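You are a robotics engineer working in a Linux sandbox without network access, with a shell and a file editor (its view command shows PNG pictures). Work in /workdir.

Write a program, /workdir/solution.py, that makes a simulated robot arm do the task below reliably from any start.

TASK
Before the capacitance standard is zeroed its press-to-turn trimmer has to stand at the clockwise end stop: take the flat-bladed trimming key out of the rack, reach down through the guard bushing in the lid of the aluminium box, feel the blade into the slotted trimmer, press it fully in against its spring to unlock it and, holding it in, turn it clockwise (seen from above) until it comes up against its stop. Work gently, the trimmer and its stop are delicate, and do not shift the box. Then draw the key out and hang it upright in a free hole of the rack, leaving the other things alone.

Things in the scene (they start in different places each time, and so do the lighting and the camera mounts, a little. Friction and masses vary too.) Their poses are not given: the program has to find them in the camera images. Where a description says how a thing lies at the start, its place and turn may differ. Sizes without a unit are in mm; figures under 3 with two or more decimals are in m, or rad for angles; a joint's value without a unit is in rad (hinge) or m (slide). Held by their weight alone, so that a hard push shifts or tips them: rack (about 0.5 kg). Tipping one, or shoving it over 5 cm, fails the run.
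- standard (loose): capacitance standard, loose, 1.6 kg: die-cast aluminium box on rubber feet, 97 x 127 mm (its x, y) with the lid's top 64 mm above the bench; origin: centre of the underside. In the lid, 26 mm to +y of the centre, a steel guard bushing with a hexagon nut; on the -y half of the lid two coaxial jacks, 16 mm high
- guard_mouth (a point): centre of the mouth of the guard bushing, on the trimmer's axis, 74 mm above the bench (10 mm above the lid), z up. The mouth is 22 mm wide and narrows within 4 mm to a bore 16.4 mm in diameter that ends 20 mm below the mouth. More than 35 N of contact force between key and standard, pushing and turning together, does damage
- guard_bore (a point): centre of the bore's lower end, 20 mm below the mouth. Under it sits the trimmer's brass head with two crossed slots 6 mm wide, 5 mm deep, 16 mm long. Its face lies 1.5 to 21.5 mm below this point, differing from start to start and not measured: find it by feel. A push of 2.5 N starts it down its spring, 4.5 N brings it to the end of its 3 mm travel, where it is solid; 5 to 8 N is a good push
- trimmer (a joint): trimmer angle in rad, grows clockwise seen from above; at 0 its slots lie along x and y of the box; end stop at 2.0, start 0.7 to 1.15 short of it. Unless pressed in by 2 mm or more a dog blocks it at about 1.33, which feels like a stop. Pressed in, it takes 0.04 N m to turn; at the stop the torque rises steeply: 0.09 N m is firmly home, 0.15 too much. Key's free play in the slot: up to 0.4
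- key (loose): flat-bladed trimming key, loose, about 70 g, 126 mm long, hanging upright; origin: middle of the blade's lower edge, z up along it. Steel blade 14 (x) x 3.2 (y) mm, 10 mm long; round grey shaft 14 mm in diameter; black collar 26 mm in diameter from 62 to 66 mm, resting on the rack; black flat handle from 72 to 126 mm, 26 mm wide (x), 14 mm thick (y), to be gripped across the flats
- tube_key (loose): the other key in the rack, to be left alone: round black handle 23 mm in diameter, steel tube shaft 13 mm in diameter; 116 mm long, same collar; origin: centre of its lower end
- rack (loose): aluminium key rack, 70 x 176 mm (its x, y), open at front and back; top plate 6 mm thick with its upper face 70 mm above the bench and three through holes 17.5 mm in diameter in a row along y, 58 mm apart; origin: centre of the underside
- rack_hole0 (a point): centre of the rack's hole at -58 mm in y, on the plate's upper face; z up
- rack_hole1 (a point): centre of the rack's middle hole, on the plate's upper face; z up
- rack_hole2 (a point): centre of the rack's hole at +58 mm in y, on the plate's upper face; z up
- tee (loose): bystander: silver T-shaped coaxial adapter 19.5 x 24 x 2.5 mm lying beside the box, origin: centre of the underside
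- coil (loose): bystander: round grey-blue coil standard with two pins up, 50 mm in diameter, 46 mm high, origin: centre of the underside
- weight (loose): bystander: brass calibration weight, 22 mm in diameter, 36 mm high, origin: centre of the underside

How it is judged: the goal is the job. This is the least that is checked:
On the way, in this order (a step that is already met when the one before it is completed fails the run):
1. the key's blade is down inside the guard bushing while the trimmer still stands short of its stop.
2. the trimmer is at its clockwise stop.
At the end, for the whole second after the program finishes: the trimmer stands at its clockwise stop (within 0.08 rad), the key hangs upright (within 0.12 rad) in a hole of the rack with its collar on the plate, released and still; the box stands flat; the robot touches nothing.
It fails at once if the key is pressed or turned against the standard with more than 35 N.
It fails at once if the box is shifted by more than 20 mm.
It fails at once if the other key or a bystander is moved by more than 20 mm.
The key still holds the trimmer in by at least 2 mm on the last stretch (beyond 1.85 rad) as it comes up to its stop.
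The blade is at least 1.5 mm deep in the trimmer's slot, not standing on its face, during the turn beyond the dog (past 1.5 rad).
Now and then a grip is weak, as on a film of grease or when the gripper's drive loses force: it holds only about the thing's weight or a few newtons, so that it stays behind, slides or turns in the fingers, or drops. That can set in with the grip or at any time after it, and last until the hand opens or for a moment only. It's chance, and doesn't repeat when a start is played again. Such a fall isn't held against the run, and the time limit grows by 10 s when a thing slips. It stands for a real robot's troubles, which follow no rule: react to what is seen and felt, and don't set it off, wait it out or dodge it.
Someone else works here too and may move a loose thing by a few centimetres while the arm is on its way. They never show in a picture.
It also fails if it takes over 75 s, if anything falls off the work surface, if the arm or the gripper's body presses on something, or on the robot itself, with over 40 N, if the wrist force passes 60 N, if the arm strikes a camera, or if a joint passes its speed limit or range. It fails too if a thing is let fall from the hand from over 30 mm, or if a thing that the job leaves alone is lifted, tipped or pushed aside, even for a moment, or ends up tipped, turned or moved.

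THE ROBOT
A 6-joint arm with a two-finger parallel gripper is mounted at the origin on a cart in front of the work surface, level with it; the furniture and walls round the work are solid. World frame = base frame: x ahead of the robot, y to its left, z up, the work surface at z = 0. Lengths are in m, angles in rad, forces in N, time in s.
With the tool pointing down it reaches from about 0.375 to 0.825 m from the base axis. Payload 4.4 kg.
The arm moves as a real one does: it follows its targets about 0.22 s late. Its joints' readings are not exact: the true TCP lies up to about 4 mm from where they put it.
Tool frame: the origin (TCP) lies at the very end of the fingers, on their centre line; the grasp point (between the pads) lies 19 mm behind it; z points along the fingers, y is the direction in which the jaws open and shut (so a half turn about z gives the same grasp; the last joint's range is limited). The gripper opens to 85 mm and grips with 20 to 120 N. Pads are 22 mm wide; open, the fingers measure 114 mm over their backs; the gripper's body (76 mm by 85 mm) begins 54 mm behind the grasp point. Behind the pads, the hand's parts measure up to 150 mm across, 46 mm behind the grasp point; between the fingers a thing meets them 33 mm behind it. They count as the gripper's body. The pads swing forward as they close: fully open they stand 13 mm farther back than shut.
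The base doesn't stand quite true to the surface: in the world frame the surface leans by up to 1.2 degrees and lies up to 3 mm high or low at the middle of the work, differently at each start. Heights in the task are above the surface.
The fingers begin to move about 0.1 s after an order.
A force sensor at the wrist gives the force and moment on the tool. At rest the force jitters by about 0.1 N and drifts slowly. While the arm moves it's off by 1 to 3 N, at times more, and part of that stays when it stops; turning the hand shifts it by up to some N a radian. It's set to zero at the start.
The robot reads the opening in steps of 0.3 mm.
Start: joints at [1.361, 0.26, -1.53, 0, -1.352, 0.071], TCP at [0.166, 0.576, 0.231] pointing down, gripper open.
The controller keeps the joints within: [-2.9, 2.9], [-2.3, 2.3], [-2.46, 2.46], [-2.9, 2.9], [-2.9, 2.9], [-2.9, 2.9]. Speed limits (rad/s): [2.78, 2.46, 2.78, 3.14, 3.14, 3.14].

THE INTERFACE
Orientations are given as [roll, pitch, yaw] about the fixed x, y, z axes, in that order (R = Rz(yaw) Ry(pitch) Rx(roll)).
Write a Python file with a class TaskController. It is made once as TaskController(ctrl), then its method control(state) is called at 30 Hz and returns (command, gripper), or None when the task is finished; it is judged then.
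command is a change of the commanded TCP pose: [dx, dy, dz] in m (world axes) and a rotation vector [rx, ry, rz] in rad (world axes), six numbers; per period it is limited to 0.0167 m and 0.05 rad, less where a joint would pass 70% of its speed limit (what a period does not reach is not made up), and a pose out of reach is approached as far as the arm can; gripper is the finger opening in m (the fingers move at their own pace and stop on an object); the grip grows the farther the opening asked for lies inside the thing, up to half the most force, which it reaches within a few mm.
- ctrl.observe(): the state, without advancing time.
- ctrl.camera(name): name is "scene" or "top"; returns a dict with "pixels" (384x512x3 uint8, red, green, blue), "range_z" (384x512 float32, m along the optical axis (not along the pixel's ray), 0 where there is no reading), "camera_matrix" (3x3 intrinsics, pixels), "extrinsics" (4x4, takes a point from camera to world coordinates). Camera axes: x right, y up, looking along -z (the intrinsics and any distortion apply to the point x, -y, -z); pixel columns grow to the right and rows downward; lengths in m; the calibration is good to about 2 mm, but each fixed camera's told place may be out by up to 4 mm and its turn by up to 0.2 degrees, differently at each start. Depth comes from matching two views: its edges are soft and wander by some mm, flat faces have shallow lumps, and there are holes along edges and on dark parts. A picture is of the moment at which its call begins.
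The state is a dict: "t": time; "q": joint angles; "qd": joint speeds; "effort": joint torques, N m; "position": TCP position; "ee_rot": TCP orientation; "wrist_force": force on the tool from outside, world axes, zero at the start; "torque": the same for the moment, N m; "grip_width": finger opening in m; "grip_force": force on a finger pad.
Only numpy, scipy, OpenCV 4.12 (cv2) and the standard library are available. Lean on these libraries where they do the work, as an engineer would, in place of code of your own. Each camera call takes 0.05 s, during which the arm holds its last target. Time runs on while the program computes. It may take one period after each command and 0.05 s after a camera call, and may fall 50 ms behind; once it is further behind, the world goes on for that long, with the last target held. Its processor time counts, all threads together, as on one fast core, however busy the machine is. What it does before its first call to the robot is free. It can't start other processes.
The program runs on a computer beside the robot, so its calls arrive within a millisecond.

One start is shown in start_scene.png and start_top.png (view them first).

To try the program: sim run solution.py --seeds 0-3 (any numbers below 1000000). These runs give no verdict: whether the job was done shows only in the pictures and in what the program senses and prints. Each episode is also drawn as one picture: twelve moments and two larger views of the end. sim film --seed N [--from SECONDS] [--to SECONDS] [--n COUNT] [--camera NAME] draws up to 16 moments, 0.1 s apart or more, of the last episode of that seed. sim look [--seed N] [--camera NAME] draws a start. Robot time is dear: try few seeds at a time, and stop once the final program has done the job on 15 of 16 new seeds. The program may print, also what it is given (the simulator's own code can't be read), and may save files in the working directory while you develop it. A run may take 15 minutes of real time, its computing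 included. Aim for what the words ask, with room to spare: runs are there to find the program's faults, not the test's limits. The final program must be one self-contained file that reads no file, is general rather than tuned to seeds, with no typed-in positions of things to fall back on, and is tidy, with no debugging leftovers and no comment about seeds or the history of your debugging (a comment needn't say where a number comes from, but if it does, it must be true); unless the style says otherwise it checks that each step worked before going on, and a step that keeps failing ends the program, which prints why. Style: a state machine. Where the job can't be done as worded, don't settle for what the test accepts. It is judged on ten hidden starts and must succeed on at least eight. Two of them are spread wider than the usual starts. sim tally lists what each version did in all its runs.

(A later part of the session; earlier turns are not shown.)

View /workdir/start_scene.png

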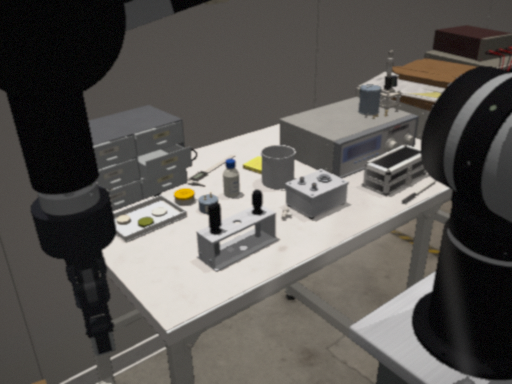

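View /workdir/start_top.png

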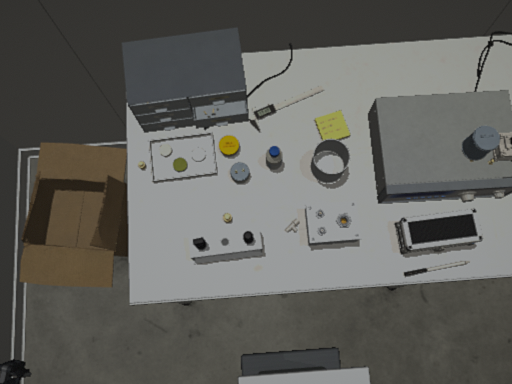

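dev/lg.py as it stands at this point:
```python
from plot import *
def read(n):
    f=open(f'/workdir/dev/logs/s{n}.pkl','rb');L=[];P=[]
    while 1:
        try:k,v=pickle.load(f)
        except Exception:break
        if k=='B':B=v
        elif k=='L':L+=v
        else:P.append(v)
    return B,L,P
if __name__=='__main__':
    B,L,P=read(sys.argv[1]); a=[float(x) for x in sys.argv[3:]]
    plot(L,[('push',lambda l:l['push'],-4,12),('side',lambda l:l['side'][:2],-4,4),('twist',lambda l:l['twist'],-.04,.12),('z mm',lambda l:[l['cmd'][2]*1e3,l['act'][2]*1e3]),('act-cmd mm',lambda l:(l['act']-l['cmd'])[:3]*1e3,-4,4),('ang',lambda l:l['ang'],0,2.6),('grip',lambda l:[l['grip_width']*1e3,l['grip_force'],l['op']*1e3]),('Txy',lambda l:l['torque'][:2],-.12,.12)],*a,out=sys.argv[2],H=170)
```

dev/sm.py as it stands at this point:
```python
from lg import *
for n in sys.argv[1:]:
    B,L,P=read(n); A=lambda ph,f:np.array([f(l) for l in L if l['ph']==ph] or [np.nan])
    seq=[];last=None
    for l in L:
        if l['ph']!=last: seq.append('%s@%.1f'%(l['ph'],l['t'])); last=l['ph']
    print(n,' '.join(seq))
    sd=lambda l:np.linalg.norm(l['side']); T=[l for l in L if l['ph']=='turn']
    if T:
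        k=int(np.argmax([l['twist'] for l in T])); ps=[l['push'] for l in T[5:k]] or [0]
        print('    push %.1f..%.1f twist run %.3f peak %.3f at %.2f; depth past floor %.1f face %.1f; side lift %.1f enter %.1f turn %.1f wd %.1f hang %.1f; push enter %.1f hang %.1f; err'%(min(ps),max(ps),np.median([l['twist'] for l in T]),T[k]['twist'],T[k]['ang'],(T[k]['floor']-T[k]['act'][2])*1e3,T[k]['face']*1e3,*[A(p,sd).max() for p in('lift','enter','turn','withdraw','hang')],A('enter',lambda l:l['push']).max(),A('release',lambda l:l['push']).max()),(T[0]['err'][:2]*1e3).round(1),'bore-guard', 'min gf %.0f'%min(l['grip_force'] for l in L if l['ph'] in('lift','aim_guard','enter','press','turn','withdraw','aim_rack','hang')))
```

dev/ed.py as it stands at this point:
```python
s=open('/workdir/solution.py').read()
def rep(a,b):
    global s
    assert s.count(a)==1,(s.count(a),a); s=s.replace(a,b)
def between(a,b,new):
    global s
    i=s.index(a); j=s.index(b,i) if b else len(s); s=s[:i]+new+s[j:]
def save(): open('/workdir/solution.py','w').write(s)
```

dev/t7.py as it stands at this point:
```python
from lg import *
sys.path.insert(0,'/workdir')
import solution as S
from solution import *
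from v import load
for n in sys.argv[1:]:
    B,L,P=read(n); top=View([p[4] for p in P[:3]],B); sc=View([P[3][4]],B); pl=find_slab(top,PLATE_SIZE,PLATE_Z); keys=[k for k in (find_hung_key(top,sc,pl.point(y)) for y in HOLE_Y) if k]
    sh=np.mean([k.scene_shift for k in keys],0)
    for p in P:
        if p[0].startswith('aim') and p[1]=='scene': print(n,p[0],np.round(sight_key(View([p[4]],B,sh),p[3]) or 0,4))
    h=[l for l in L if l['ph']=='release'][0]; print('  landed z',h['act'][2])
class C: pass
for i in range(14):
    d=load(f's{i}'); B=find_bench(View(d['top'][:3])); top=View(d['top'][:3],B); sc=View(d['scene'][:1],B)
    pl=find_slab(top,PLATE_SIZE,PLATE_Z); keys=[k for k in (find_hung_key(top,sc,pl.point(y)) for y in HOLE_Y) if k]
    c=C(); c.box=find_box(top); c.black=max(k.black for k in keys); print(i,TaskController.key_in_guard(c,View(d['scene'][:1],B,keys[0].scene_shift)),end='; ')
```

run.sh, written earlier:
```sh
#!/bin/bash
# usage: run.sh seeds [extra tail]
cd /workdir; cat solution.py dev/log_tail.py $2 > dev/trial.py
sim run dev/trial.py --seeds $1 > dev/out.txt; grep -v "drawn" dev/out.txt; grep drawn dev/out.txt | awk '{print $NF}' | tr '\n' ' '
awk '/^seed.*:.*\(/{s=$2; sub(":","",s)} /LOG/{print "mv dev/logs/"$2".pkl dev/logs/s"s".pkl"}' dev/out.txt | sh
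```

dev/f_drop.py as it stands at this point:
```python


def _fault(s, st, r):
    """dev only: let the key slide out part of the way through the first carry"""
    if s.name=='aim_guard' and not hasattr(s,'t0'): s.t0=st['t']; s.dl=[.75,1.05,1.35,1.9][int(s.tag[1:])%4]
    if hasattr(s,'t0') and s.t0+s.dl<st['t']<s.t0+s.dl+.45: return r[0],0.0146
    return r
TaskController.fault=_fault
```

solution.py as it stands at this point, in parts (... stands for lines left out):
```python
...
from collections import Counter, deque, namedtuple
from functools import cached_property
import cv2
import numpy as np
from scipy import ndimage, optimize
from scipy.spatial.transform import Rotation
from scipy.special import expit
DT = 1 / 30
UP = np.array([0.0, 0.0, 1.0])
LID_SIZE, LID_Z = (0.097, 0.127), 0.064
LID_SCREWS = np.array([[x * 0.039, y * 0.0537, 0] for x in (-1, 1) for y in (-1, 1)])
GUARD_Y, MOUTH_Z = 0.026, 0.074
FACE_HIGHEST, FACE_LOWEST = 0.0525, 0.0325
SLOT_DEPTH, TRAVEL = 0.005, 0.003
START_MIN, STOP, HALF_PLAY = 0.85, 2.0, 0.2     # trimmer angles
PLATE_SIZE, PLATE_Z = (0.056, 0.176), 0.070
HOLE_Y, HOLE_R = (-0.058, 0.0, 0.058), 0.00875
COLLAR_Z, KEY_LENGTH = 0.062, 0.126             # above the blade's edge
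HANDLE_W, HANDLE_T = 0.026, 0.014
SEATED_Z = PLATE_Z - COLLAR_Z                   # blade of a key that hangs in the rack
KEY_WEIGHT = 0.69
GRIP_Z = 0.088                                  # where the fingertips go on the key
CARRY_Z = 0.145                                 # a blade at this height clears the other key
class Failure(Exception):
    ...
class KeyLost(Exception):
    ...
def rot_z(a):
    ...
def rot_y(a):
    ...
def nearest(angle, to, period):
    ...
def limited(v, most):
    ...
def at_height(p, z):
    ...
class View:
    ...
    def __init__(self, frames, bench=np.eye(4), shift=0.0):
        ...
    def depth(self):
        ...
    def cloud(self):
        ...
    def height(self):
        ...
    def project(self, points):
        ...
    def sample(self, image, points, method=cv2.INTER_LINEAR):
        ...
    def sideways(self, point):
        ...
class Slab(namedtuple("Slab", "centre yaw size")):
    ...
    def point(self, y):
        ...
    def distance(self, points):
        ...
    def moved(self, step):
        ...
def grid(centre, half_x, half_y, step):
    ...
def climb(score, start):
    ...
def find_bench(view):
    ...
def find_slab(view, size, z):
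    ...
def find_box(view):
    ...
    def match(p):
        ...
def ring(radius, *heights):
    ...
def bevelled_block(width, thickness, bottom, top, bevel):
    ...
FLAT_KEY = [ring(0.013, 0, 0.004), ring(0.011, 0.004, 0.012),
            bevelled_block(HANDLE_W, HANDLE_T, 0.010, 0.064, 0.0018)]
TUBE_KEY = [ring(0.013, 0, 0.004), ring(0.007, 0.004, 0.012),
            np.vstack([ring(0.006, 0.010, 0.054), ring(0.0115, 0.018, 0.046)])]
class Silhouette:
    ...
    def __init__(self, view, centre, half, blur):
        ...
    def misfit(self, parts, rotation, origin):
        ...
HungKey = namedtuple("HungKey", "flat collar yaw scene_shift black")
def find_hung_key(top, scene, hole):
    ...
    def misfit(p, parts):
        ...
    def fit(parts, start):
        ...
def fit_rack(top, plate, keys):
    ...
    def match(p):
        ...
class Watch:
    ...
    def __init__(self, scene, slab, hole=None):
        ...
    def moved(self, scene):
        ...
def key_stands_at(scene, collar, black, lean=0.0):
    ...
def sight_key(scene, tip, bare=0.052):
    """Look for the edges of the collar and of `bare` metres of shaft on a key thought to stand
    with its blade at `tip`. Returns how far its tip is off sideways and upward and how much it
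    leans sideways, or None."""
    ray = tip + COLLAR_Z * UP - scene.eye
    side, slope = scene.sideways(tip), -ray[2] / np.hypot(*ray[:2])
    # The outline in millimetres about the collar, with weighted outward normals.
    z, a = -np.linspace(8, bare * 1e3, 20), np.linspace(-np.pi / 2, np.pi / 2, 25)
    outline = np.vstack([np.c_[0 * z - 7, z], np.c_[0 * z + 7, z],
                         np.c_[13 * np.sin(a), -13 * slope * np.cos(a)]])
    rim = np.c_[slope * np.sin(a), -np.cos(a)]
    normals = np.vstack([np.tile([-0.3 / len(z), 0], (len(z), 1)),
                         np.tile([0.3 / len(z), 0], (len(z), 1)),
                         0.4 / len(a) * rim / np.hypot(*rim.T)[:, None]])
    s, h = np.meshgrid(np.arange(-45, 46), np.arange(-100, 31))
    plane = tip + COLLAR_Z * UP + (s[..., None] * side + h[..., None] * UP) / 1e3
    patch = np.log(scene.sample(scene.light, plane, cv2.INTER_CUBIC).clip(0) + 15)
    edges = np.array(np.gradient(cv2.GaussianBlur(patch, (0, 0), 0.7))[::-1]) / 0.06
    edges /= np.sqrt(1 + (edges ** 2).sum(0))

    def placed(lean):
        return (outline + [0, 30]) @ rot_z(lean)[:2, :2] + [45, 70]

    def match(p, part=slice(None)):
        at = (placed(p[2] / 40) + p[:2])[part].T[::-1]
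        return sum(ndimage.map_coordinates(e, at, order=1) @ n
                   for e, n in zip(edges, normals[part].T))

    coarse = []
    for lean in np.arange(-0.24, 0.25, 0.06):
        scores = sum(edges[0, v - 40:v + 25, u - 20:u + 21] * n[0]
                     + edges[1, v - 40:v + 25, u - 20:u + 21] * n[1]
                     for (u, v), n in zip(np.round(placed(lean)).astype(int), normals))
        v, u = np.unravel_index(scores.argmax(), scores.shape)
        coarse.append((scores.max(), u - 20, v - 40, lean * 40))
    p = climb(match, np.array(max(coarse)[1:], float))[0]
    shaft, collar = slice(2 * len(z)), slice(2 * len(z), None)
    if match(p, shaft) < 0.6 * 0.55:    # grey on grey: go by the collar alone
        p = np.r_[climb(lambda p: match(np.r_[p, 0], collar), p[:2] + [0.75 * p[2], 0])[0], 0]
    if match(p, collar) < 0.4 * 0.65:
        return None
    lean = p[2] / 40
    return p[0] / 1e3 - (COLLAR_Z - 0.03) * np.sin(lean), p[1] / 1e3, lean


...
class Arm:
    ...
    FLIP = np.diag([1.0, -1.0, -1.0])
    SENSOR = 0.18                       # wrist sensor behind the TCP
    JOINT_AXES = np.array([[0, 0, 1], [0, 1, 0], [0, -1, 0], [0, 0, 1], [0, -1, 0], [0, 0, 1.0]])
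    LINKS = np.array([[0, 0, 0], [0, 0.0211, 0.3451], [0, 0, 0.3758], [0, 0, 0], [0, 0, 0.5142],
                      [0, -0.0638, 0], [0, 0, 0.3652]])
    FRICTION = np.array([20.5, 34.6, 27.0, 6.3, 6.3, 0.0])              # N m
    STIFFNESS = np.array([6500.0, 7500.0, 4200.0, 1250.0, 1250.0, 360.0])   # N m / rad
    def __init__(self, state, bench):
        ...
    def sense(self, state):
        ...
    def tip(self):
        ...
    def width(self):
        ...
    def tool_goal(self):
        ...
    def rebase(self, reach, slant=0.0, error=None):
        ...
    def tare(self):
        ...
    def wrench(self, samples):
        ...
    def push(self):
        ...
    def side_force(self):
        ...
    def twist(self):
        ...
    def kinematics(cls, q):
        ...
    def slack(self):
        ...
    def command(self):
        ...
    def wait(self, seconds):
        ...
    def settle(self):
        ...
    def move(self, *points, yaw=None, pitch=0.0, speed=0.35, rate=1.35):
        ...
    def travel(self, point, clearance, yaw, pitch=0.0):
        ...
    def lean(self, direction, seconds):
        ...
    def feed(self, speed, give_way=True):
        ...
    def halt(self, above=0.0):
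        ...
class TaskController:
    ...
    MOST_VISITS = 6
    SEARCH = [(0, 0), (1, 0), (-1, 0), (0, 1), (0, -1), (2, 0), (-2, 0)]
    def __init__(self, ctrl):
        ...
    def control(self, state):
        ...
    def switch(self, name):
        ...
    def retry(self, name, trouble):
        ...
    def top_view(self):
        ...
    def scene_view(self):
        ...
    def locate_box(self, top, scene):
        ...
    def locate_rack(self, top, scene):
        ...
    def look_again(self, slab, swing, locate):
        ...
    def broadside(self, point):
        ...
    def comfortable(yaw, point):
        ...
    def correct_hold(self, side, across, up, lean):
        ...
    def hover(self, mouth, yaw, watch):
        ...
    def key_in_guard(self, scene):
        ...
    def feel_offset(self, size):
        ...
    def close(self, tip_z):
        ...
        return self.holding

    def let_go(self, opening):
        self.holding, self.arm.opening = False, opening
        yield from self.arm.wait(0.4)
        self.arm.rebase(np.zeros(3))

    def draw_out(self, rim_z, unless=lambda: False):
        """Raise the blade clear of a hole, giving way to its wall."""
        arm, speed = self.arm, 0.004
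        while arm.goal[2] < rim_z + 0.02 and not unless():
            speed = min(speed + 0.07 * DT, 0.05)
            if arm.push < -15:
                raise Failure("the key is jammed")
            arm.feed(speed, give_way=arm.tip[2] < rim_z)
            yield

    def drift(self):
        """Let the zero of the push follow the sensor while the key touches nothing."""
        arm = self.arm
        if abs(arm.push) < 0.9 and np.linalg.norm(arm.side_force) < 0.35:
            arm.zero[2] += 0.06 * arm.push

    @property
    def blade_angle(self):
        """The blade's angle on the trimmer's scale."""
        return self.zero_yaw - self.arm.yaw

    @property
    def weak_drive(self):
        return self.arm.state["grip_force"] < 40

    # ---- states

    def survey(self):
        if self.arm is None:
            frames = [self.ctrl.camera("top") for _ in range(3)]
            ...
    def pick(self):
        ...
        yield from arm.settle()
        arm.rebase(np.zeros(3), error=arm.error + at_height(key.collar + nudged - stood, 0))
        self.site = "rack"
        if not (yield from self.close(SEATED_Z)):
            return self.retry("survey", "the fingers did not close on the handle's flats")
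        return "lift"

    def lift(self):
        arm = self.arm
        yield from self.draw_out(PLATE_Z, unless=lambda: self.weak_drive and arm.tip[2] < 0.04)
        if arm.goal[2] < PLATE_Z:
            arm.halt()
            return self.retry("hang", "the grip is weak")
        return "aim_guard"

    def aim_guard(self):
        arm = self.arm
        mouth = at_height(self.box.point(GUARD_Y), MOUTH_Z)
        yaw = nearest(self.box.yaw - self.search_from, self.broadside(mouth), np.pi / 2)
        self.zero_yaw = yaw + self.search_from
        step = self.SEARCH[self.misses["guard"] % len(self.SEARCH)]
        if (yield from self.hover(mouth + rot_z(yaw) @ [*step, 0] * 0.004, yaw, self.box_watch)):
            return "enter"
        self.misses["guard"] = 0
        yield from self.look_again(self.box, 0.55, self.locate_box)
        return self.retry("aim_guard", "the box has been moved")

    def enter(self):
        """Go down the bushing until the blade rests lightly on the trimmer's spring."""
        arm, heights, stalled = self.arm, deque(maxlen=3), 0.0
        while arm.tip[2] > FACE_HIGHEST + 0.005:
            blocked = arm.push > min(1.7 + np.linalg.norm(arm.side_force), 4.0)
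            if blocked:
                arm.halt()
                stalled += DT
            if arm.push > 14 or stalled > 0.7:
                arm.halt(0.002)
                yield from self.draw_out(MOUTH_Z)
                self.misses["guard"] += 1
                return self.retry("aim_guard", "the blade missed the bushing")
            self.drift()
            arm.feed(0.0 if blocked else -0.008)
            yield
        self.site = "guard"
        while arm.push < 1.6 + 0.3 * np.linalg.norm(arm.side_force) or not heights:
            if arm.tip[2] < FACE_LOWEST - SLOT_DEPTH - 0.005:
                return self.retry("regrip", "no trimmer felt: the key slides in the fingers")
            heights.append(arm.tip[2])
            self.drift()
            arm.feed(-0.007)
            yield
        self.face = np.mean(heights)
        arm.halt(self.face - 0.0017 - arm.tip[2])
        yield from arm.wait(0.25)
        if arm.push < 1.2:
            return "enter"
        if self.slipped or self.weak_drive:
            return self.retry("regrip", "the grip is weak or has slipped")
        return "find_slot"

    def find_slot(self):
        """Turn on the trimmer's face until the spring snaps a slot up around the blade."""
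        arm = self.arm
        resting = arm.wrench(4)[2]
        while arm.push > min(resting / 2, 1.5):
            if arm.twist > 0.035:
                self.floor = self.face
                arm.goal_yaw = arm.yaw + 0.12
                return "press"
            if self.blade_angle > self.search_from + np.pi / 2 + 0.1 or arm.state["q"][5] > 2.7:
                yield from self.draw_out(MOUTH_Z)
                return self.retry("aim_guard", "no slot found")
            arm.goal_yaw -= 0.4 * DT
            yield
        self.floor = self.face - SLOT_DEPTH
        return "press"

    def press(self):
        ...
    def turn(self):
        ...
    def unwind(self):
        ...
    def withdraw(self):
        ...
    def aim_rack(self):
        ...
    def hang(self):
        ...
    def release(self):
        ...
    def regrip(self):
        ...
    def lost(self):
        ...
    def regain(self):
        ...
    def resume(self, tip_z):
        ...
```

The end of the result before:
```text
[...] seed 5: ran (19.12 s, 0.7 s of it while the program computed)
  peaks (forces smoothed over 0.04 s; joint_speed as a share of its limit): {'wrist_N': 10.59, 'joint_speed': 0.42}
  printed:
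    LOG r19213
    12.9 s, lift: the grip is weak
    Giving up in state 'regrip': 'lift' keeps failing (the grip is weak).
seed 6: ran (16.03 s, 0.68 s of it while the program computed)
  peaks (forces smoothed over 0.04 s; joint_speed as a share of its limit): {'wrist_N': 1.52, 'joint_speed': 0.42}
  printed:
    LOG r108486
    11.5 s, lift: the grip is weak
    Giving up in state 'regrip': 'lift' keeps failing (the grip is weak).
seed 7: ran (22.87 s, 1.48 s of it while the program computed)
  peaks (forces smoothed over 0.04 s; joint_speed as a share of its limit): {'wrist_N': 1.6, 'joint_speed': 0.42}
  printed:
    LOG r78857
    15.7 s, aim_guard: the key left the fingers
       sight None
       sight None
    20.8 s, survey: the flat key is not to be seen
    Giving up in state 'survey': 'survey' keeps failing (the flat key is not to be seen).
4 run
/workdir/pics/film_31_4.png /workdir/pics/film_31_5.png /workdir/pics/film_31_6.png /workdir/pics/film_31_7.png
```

```bash
cd /workdir/dev; cat > gf.py <<'E'
from lg import *
for n in sys.argv[1:]:
    B,L,P=read(n); t0=[l['t'] for l in L if l['ph']=='lift'][0]
    print(n,' '.join('%s%.0f/%.1f'%('|' if l['t']==t0 else '',l['grip_force'],l['grip_width']*1e3) for l in L if t0-.75<l['t']<t0+1.3))
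E
python3 gf.py 2 4 5 6 7; python3 sm.py 4 5 6
```

View /workdir/pics/film_31_7.png

```text
2 0/19.0 0/19.0 0/19.0 0/19.0 0/19.0 0/19.0 0/19.0 0/17.7 0/16.5 0/14.9 11/14.0 52/13.4 59/13.4 59/13.4 59/13.4 59/13.4 59/13.4 59/13.4 59/13.4 59/13.4 59/13.4 59/13.4 |59/13.4 59/13.4 59/13.4 59/13.4 59/13.4 59/13.4 59/13.4 31/13.7 10/14.0 7/14.0 6/14.0 6/14.0 6/14.0 6/14.0 6/14.0 6/14.0 6/14.0 6/14.0 6/14.0 6/14.0 6/14.0 6/14.0 6/14.0 63/13.4 61/13.4 61/13.4 61/13.4 0/16.8 0/21.1 0/21.8 0/22.1 0/22.1 0/22.1 0/22.1 0/22.1 0/22.1 0/22.1 0/22.1 0/22.1 0/22.1
4 pick@0.0 hang@12.2 regrip@13.6
5 pick@0.0 lift@12.0 hang@12.9 regrip@16.1
6 pick@0.0 hang@11.5 regrip@13.2
Traceback (most recent call last):
  File "/workdir/dev/gf.py", line 3, in <module>
    B,L,P=read(n); t0=[l['t'] for l in L if l['ph']=='lift'][0]
                      ~~~~~~~~~~~~~~~~~~~~~~~~~~~~~~~~~~~~~~^^^
IndexError: list index out of range
```

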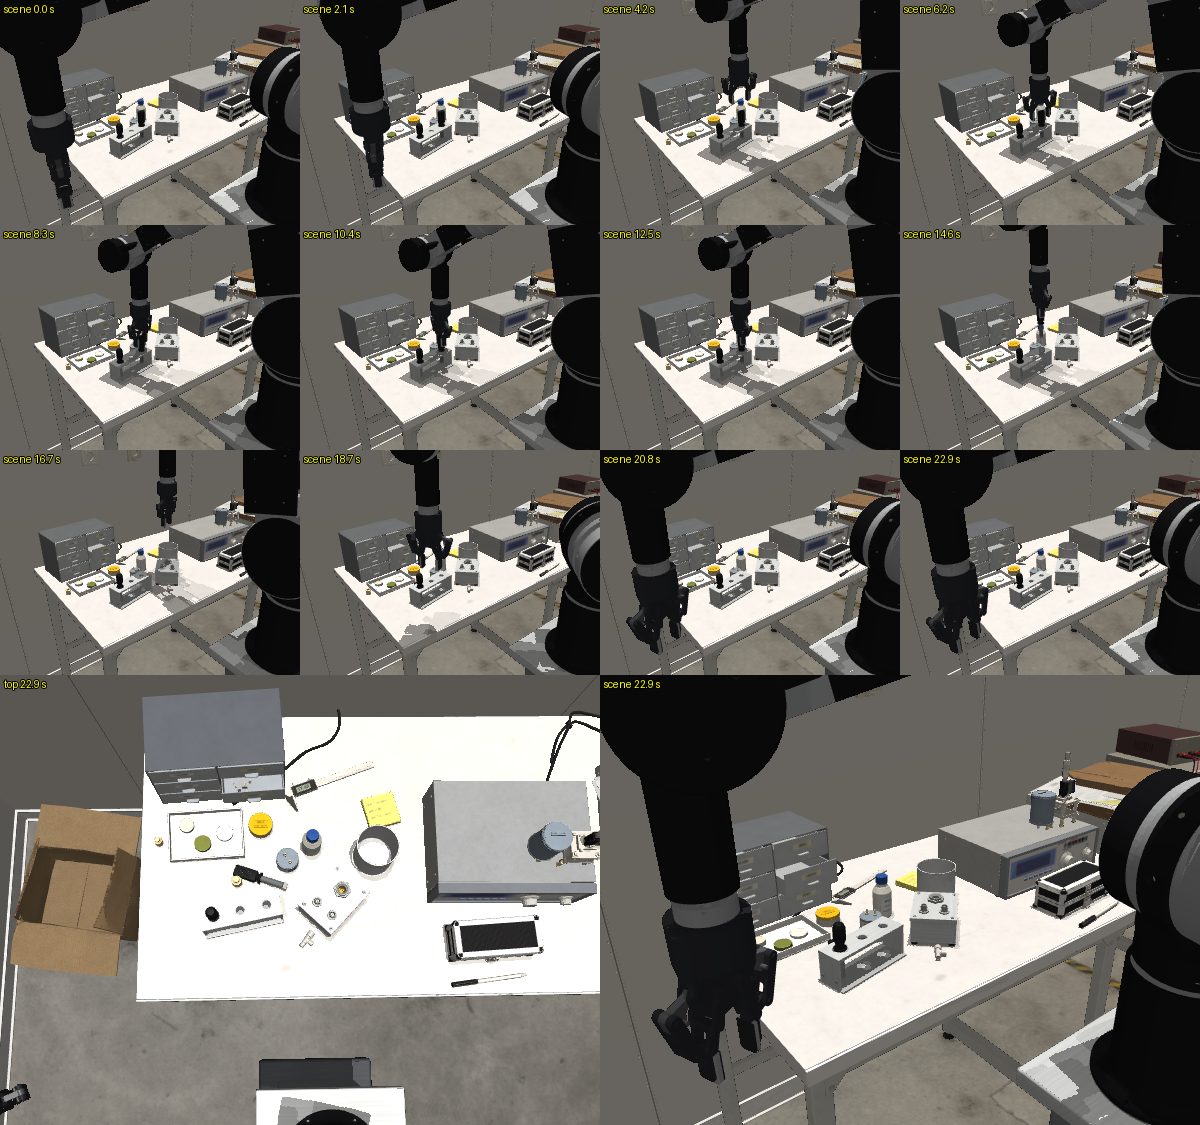

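```bash
cd /workdir/dev; cat > gf.py <<'E'
from lg import *
for n in sys.argv[1:]:
    B,L,P=read(n); out=[];last=None
    for l in L:
        g=l['grip_force']
        if last is None or abs(g-last)>max(1.5,.15*last): out.append('%.2f:%s:%.0f/%.1f(op%.0f)'%(l['t'],l['ph'][:5],g,l['grip_width']*1e3,l['op']*1e3)); last=g
    print(n,' '.join(out))
E
python3 gf.py 4 5 6 7 2; python3 lg.py 5 o.png 10 17
```

View /workdir/dev/o.png

```text
4 0.00:pick:0/85.5(op60) 11.83:pick:14/13.7(op8) 11.87:pick:56/13.4(op7) 12.10:pick:43/13.7(op0) 12.13:pick:16/13.7(op0) 12.17:pick:11/14.0(op0) 13.77:regri:0/17.4(op22) 15.03:regri:41/13.7(op7) 15.07:regri:59/13.4(op6)
5 0.00:pick:0/85.5(op60) 11.62:pick:45/13.4(op7) 11.65:pick:58/13.4(op6) 12.88:hang:31/13.7(op0) 12.92:hang:12/14.0(op0) 12.95:hang:9/14.0(op0) 16.28:regri:0/17.4(op22) 17.45:regri:41/13.7(op7) 17.48:regri:58/13.4(op6)
6 0.00:pick:0/85.5(op60) 11.10:pick:16/13.7(op8) 11.13:pick:56/13.4(op7) 11.40:pick:18/13.7(op0) 11.43:pick:11/14.0(op0) 11.47:pick:9/14.0(op0) 13.33:regri:0/17.4(op22) 14.37:regri:40/13.4(op7) 14.40:regri:58/13.4(op6)
7 0.00:pick:0/85.5(op60) 11.67:pick:26/13.7(op8) 11.70:pick:58/13.4(op6) 15.23:aim_g:0/14.6(op0)
2 0.00:pick:0/85.5(op60) 11.00:pick:11/14.0(op8) 11.03:pick:52/13.4(op7) 11.63:hang:31/13.7(op0) 11.67:hang:10/14.0(op0) 11.70:hang:7/14.0(op0) 12.17:regri:63/13.4(op22) 12.30:regri:0/16.8(op22) 13.30:regri:41/13.7(op7) 13.33:regri:58/13.4(op6) 48.23:relea:0/16.8(op44)
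```

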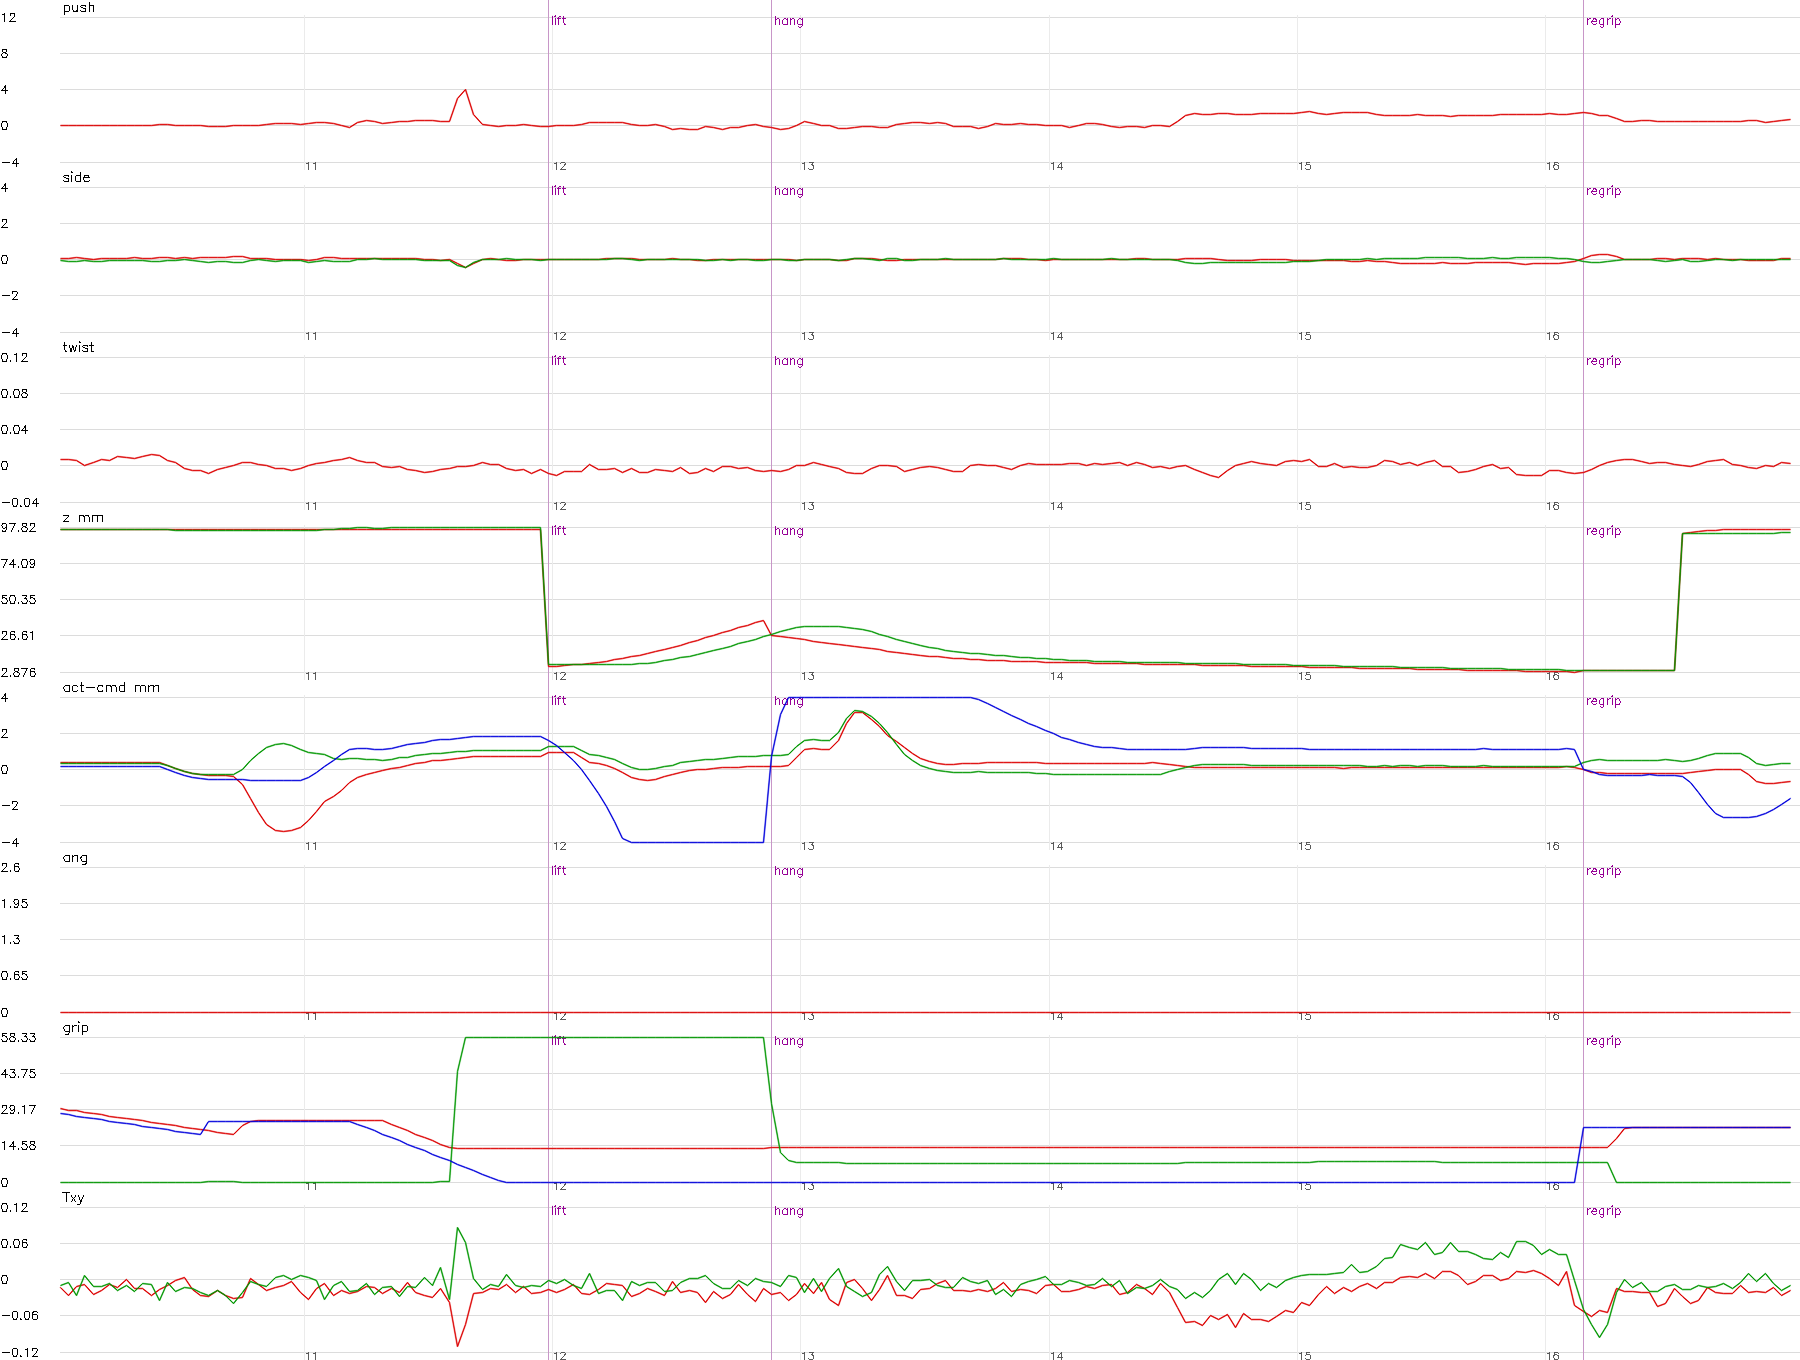

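```bash
cd /workdir/dev; python3 - <<'E'
from ed import *
between('    coarse = []','    lean = p[2] / 40','''    def best(part, leans):
        coarse = []
        for lean in leans:
            at = np.round(placed(lean)[part]).astype(int)
            scores = sum(edges[0, v - 40:v + 25, u - 20:u + 21] * n[0]
                         + edges[1, v - 40:v + 25, u - 20:u + 21] * n[1]
                         for (u, v), n in zip(at, normals[part]))
            v, u = np.unravel_index(scores.argmax(), scores.shape)
            coarse.append((scores.max(), u - 20, v - 40, lean * 40))
        return np.array(max(coarse)[1:], float)

    whole, collar = slice(None), slice(2 * len(z), None)
    p, score = climb(lambda p: match(p, whole), best(whole, np.arange(-0.24, 0.25, 0.06)))
    if score < 0.7:                     # a grey shaft on grey: go by the collar alone
        p, score = climb(lambda p: match(np.r_[p, 0], collar), best(collar, [0])[:2])
        if score < 0.75 * 0.4:
            return None
        p = np.r_[p, 0]
''')
rep('def match(p, part=slice(None)):','def match(p, part):')
rep('''    def draw_out(self, rim_z, unless=lambda: False):
        """Raise the blade clear of a hole, giving way to its wall."""
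        arm, speed = self.arm, 0.004
        while arm.goal[2] < rim_z + 0.02 and not unless():
            speed = min(speed + 0.07 * DT, 0.05)
            if arm.push < -15:
                raise Failure("the key is jammed")
            arm.feed(speed, give_way=arm.tip[2] < rim_z)
            yield
''','''    def draw_out(self, rim_z, unless=lambda: False):
        """Raise the blade clear of a hole, giving way to its wall."""
        arm, speed = self.arm, 0.004
        while arm.goal[2] < rim_z + 0.02 and not unless():
            speed = min(speed + 0.07 * DT, 0.05)
            if arm.push < -15:
                raise Failure("the key is jammed")
            arm.feed(speed, give_way=arm.tip[2] < rim_z)
            yield

    def take_out(self, rim_z):
        """Draw the key out to carry it. False if the grip proves weak: the arm is then ready to
        put it back."""
        arm = self.arm
        yield from self.draw_out(rim_z, unless=lambda: self.weak_drive)
        if not self.weak_drive:
            seen = sight_key(self.scene_view(), arm.tip, bare=0.04)
            if seen is None or seen[1] > -0.005:
                return True
            arm.rebase(arm.reach + seen[1] * UP @ arm.axes, arm.slant)
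        self.slipped = True
        yield from arm.wait(0.3)
        yield from arm.lean(-UP, 0.5)
        return False
''')
between('    def lift(','    def aim_guard(','''    def lift(self):
        if (yield from self.take_out(PLATE_Z)):
            return "aim_guard"
        return self.retry("hang", "the grip is weak")

''')
rep('''        yield from self.draw_out(MOUTH_Z)
        return "aim_rack"
''','''        if (yield from self.take_out(MOUTH_Z)):
            return "aim_rack"
        return self.retry("enter", "the grip is weak")
''')
rep('''        self.face = np.mean(heights)
''','''        self.face = np.mean(heights)
''')
rep('''        if arm.push < 1.2:
            return "enter"
        if self.slipped or self.weak_drive:
            return self.retry("regrip", "the grip is weak or has slipped")
        return "find_slot"
''','''        if self.slipped or self.weak_drive:
            return self.retry("regrip", "the grip is weak or has slipped")
        return "find_slot" if arm.push > 1.2 else "enter"
''')
rep('''        while arm.push < 1.6 + 0.3 * np.linalg.norm(arm.side_force) or not heights:
''','''        # A weak grip slides before the spring gives, but it is relieved of the key's weight.
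        while not heights or arm.push < (0.9 if self.weak_drive else
                                         1.6 + 0.3 * np.linalg.norm(arm.side_force)):
''')
save()
E
python3 t7.py 0 1 2 3; cat > f_stop.py <<'E'

_sv=TaskController.survey
def _survey(s):
    first=s.arm is None
    r=yield from _sv(s)
    if not first: yield; raise Failure('sample taken')
    return r
TaskController.survey=_survey
E
sed -i 's/\[.75,1.05,1.35,1.9\]/[1.0,1.3,1.6,2.2]/' f_drop.py; cp logs/s7.pkl logs/sd7.pkl
./run.sh 8-11 "dev/f_drop.py dev/f_stop.py"; for i in 8 9 10 11; do cp logs/s$i.pkl logs/sd$i.pkl; done
cat > dv.py <<'E'
from lg import *
sys.path.insert(0,'/workdir')
from solution import *
rows=[]
for n in sys.argv[1:]:
    B,L,P=read(n); t=[p[4] for p in P if p[1]=='top'][3:6]; s=[p[4] for p in P if p[1]=='scene'][-1]
    if not t: continue
    v=View(t,B); h=cv2.applyColorMap(np.clip(np.nan_to_num(v.height)/.1*255,0,255).astype(np.uint8),cv2.COLORMAP_TURBO)
    rows.append(np.hstack([cv2.resize(x[120:300,140:400],None,fx=2.4,fy=2.4,interpolation=cv2.INTER_CUBIC) for x in(t[0]['pixels'][...,::-1],h,s['pixels'][...,::-1])]))
cv2.imwrite('o.png',np.vstack(rows))
E
python3 dv.py d7 d8 d9 d10 d11
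```

View /workdir/dev/o.png

```text
0 aim_guard [ 0.      0.0011 -0.0015]
0 aim_rack [-0.      0.0017  0.0005]
  landed z 0.008040102631110158
1 aim_guard [-0.001  0.002  0.   ]
1 aim_rack [ 0.0012  0.0025 -0.0135]
  landed z 0.007311301669442161
2 aim_guard [ 0.0002  0.001  -0.0194]
2 aim_rack [ 0.0002  0.002  -0.0079]
  landed z 0.007922471225507835
3 aim_guard [-0.001   0.0172  0.    ]
3 aim_rack [0.0008 0.0022 0.0127]
  landed z 0.007941598684867837
0 None; 1 None; 2 None; 3 None; 4 None; 5 None; 6 None; 7 None; 8 None; 9 None; 10 None; 11 None; 12 None; 13 None; seed 8: ran (25.75 s, 0.83 s of it while the program computed)
  peaks (forces smoothed over 0.04 s; joint_speed as a share of its limit): {'wrist_N': 3.33, 'joint_speed': 0.42}
  printed:
    LOG r17201
    12.2 s, lift: the grip is weak
       sight -1.0 1.5 0.000
    18.8 s, aim_guard: the key left the fingers
       sight None
       sight None
    23.8 s, survey: the flat key is not to be seen
    Giving up in state 'survey': sample taken.
seed 9: ran (21.65 s, 1.03 s of it while the program computed)
  peaks (forces smoothed over 0.04 s; joint_speed as a share of its limit): {'wrist_N': 12.22, 'joint_speed': 0.42}
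  printed:
    LOG r102837
       sight 1.0 1.9 0.001
    15.0 s, aim_guard: the key left the fingers
       sight 15.0 -2.9 0.000
       sight 15.0 -2.6 0.000
    19.6 s, survey: the flat key is not to be seen
    Giving up in state 'survey': sample taken.
seed 10: ran (27.41 s, 0.69 s of it while the program computed)
  peaks (forces smoothed over 0.04 s; joint_speed as a share of its limit): {'wrist_N': 4.94, 'joint_speed': 0.42}
  printed:
    LOG r89123
    12.7 s, lift: the grip is weak
       sight 0.1 1.1 -0.002
    20.4 s, aim_guard: the key left the fingers
       sight None
       sight None
    25.6 s, survey: the flat key is not to be seen
    Giving up in state 'survey': sample taken.
seed 11: ran (52.03 s, 0.45 s of it while the program computed)
  peaks (forces smoothed over 0.04 s; joint_speed as a share of its limit): {'wrist_N': 17.57, 'joint_speed': 0.42}
  printed:
    LOG r42855
       sight -0.0 3.5 0.000
       sight None
    16.5 s, enter: the key left the fingers
       sight 0.9 -10.0 0.001
       sight 1.0 -9.4 0.001
       sight -1.3 -3.7 0.010
       sight 2.7 -0.8 0.050
       sight -0.0 -0.2 0.003
    Done: the trimmer is at its stop and the key hangs in the rack.
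4 run
/workdir/pics/film_35_8.png /workdir/pics/film_35_9.png /workdir/pics/film_35_10.png /workdir/pics/film_35_11.png
```

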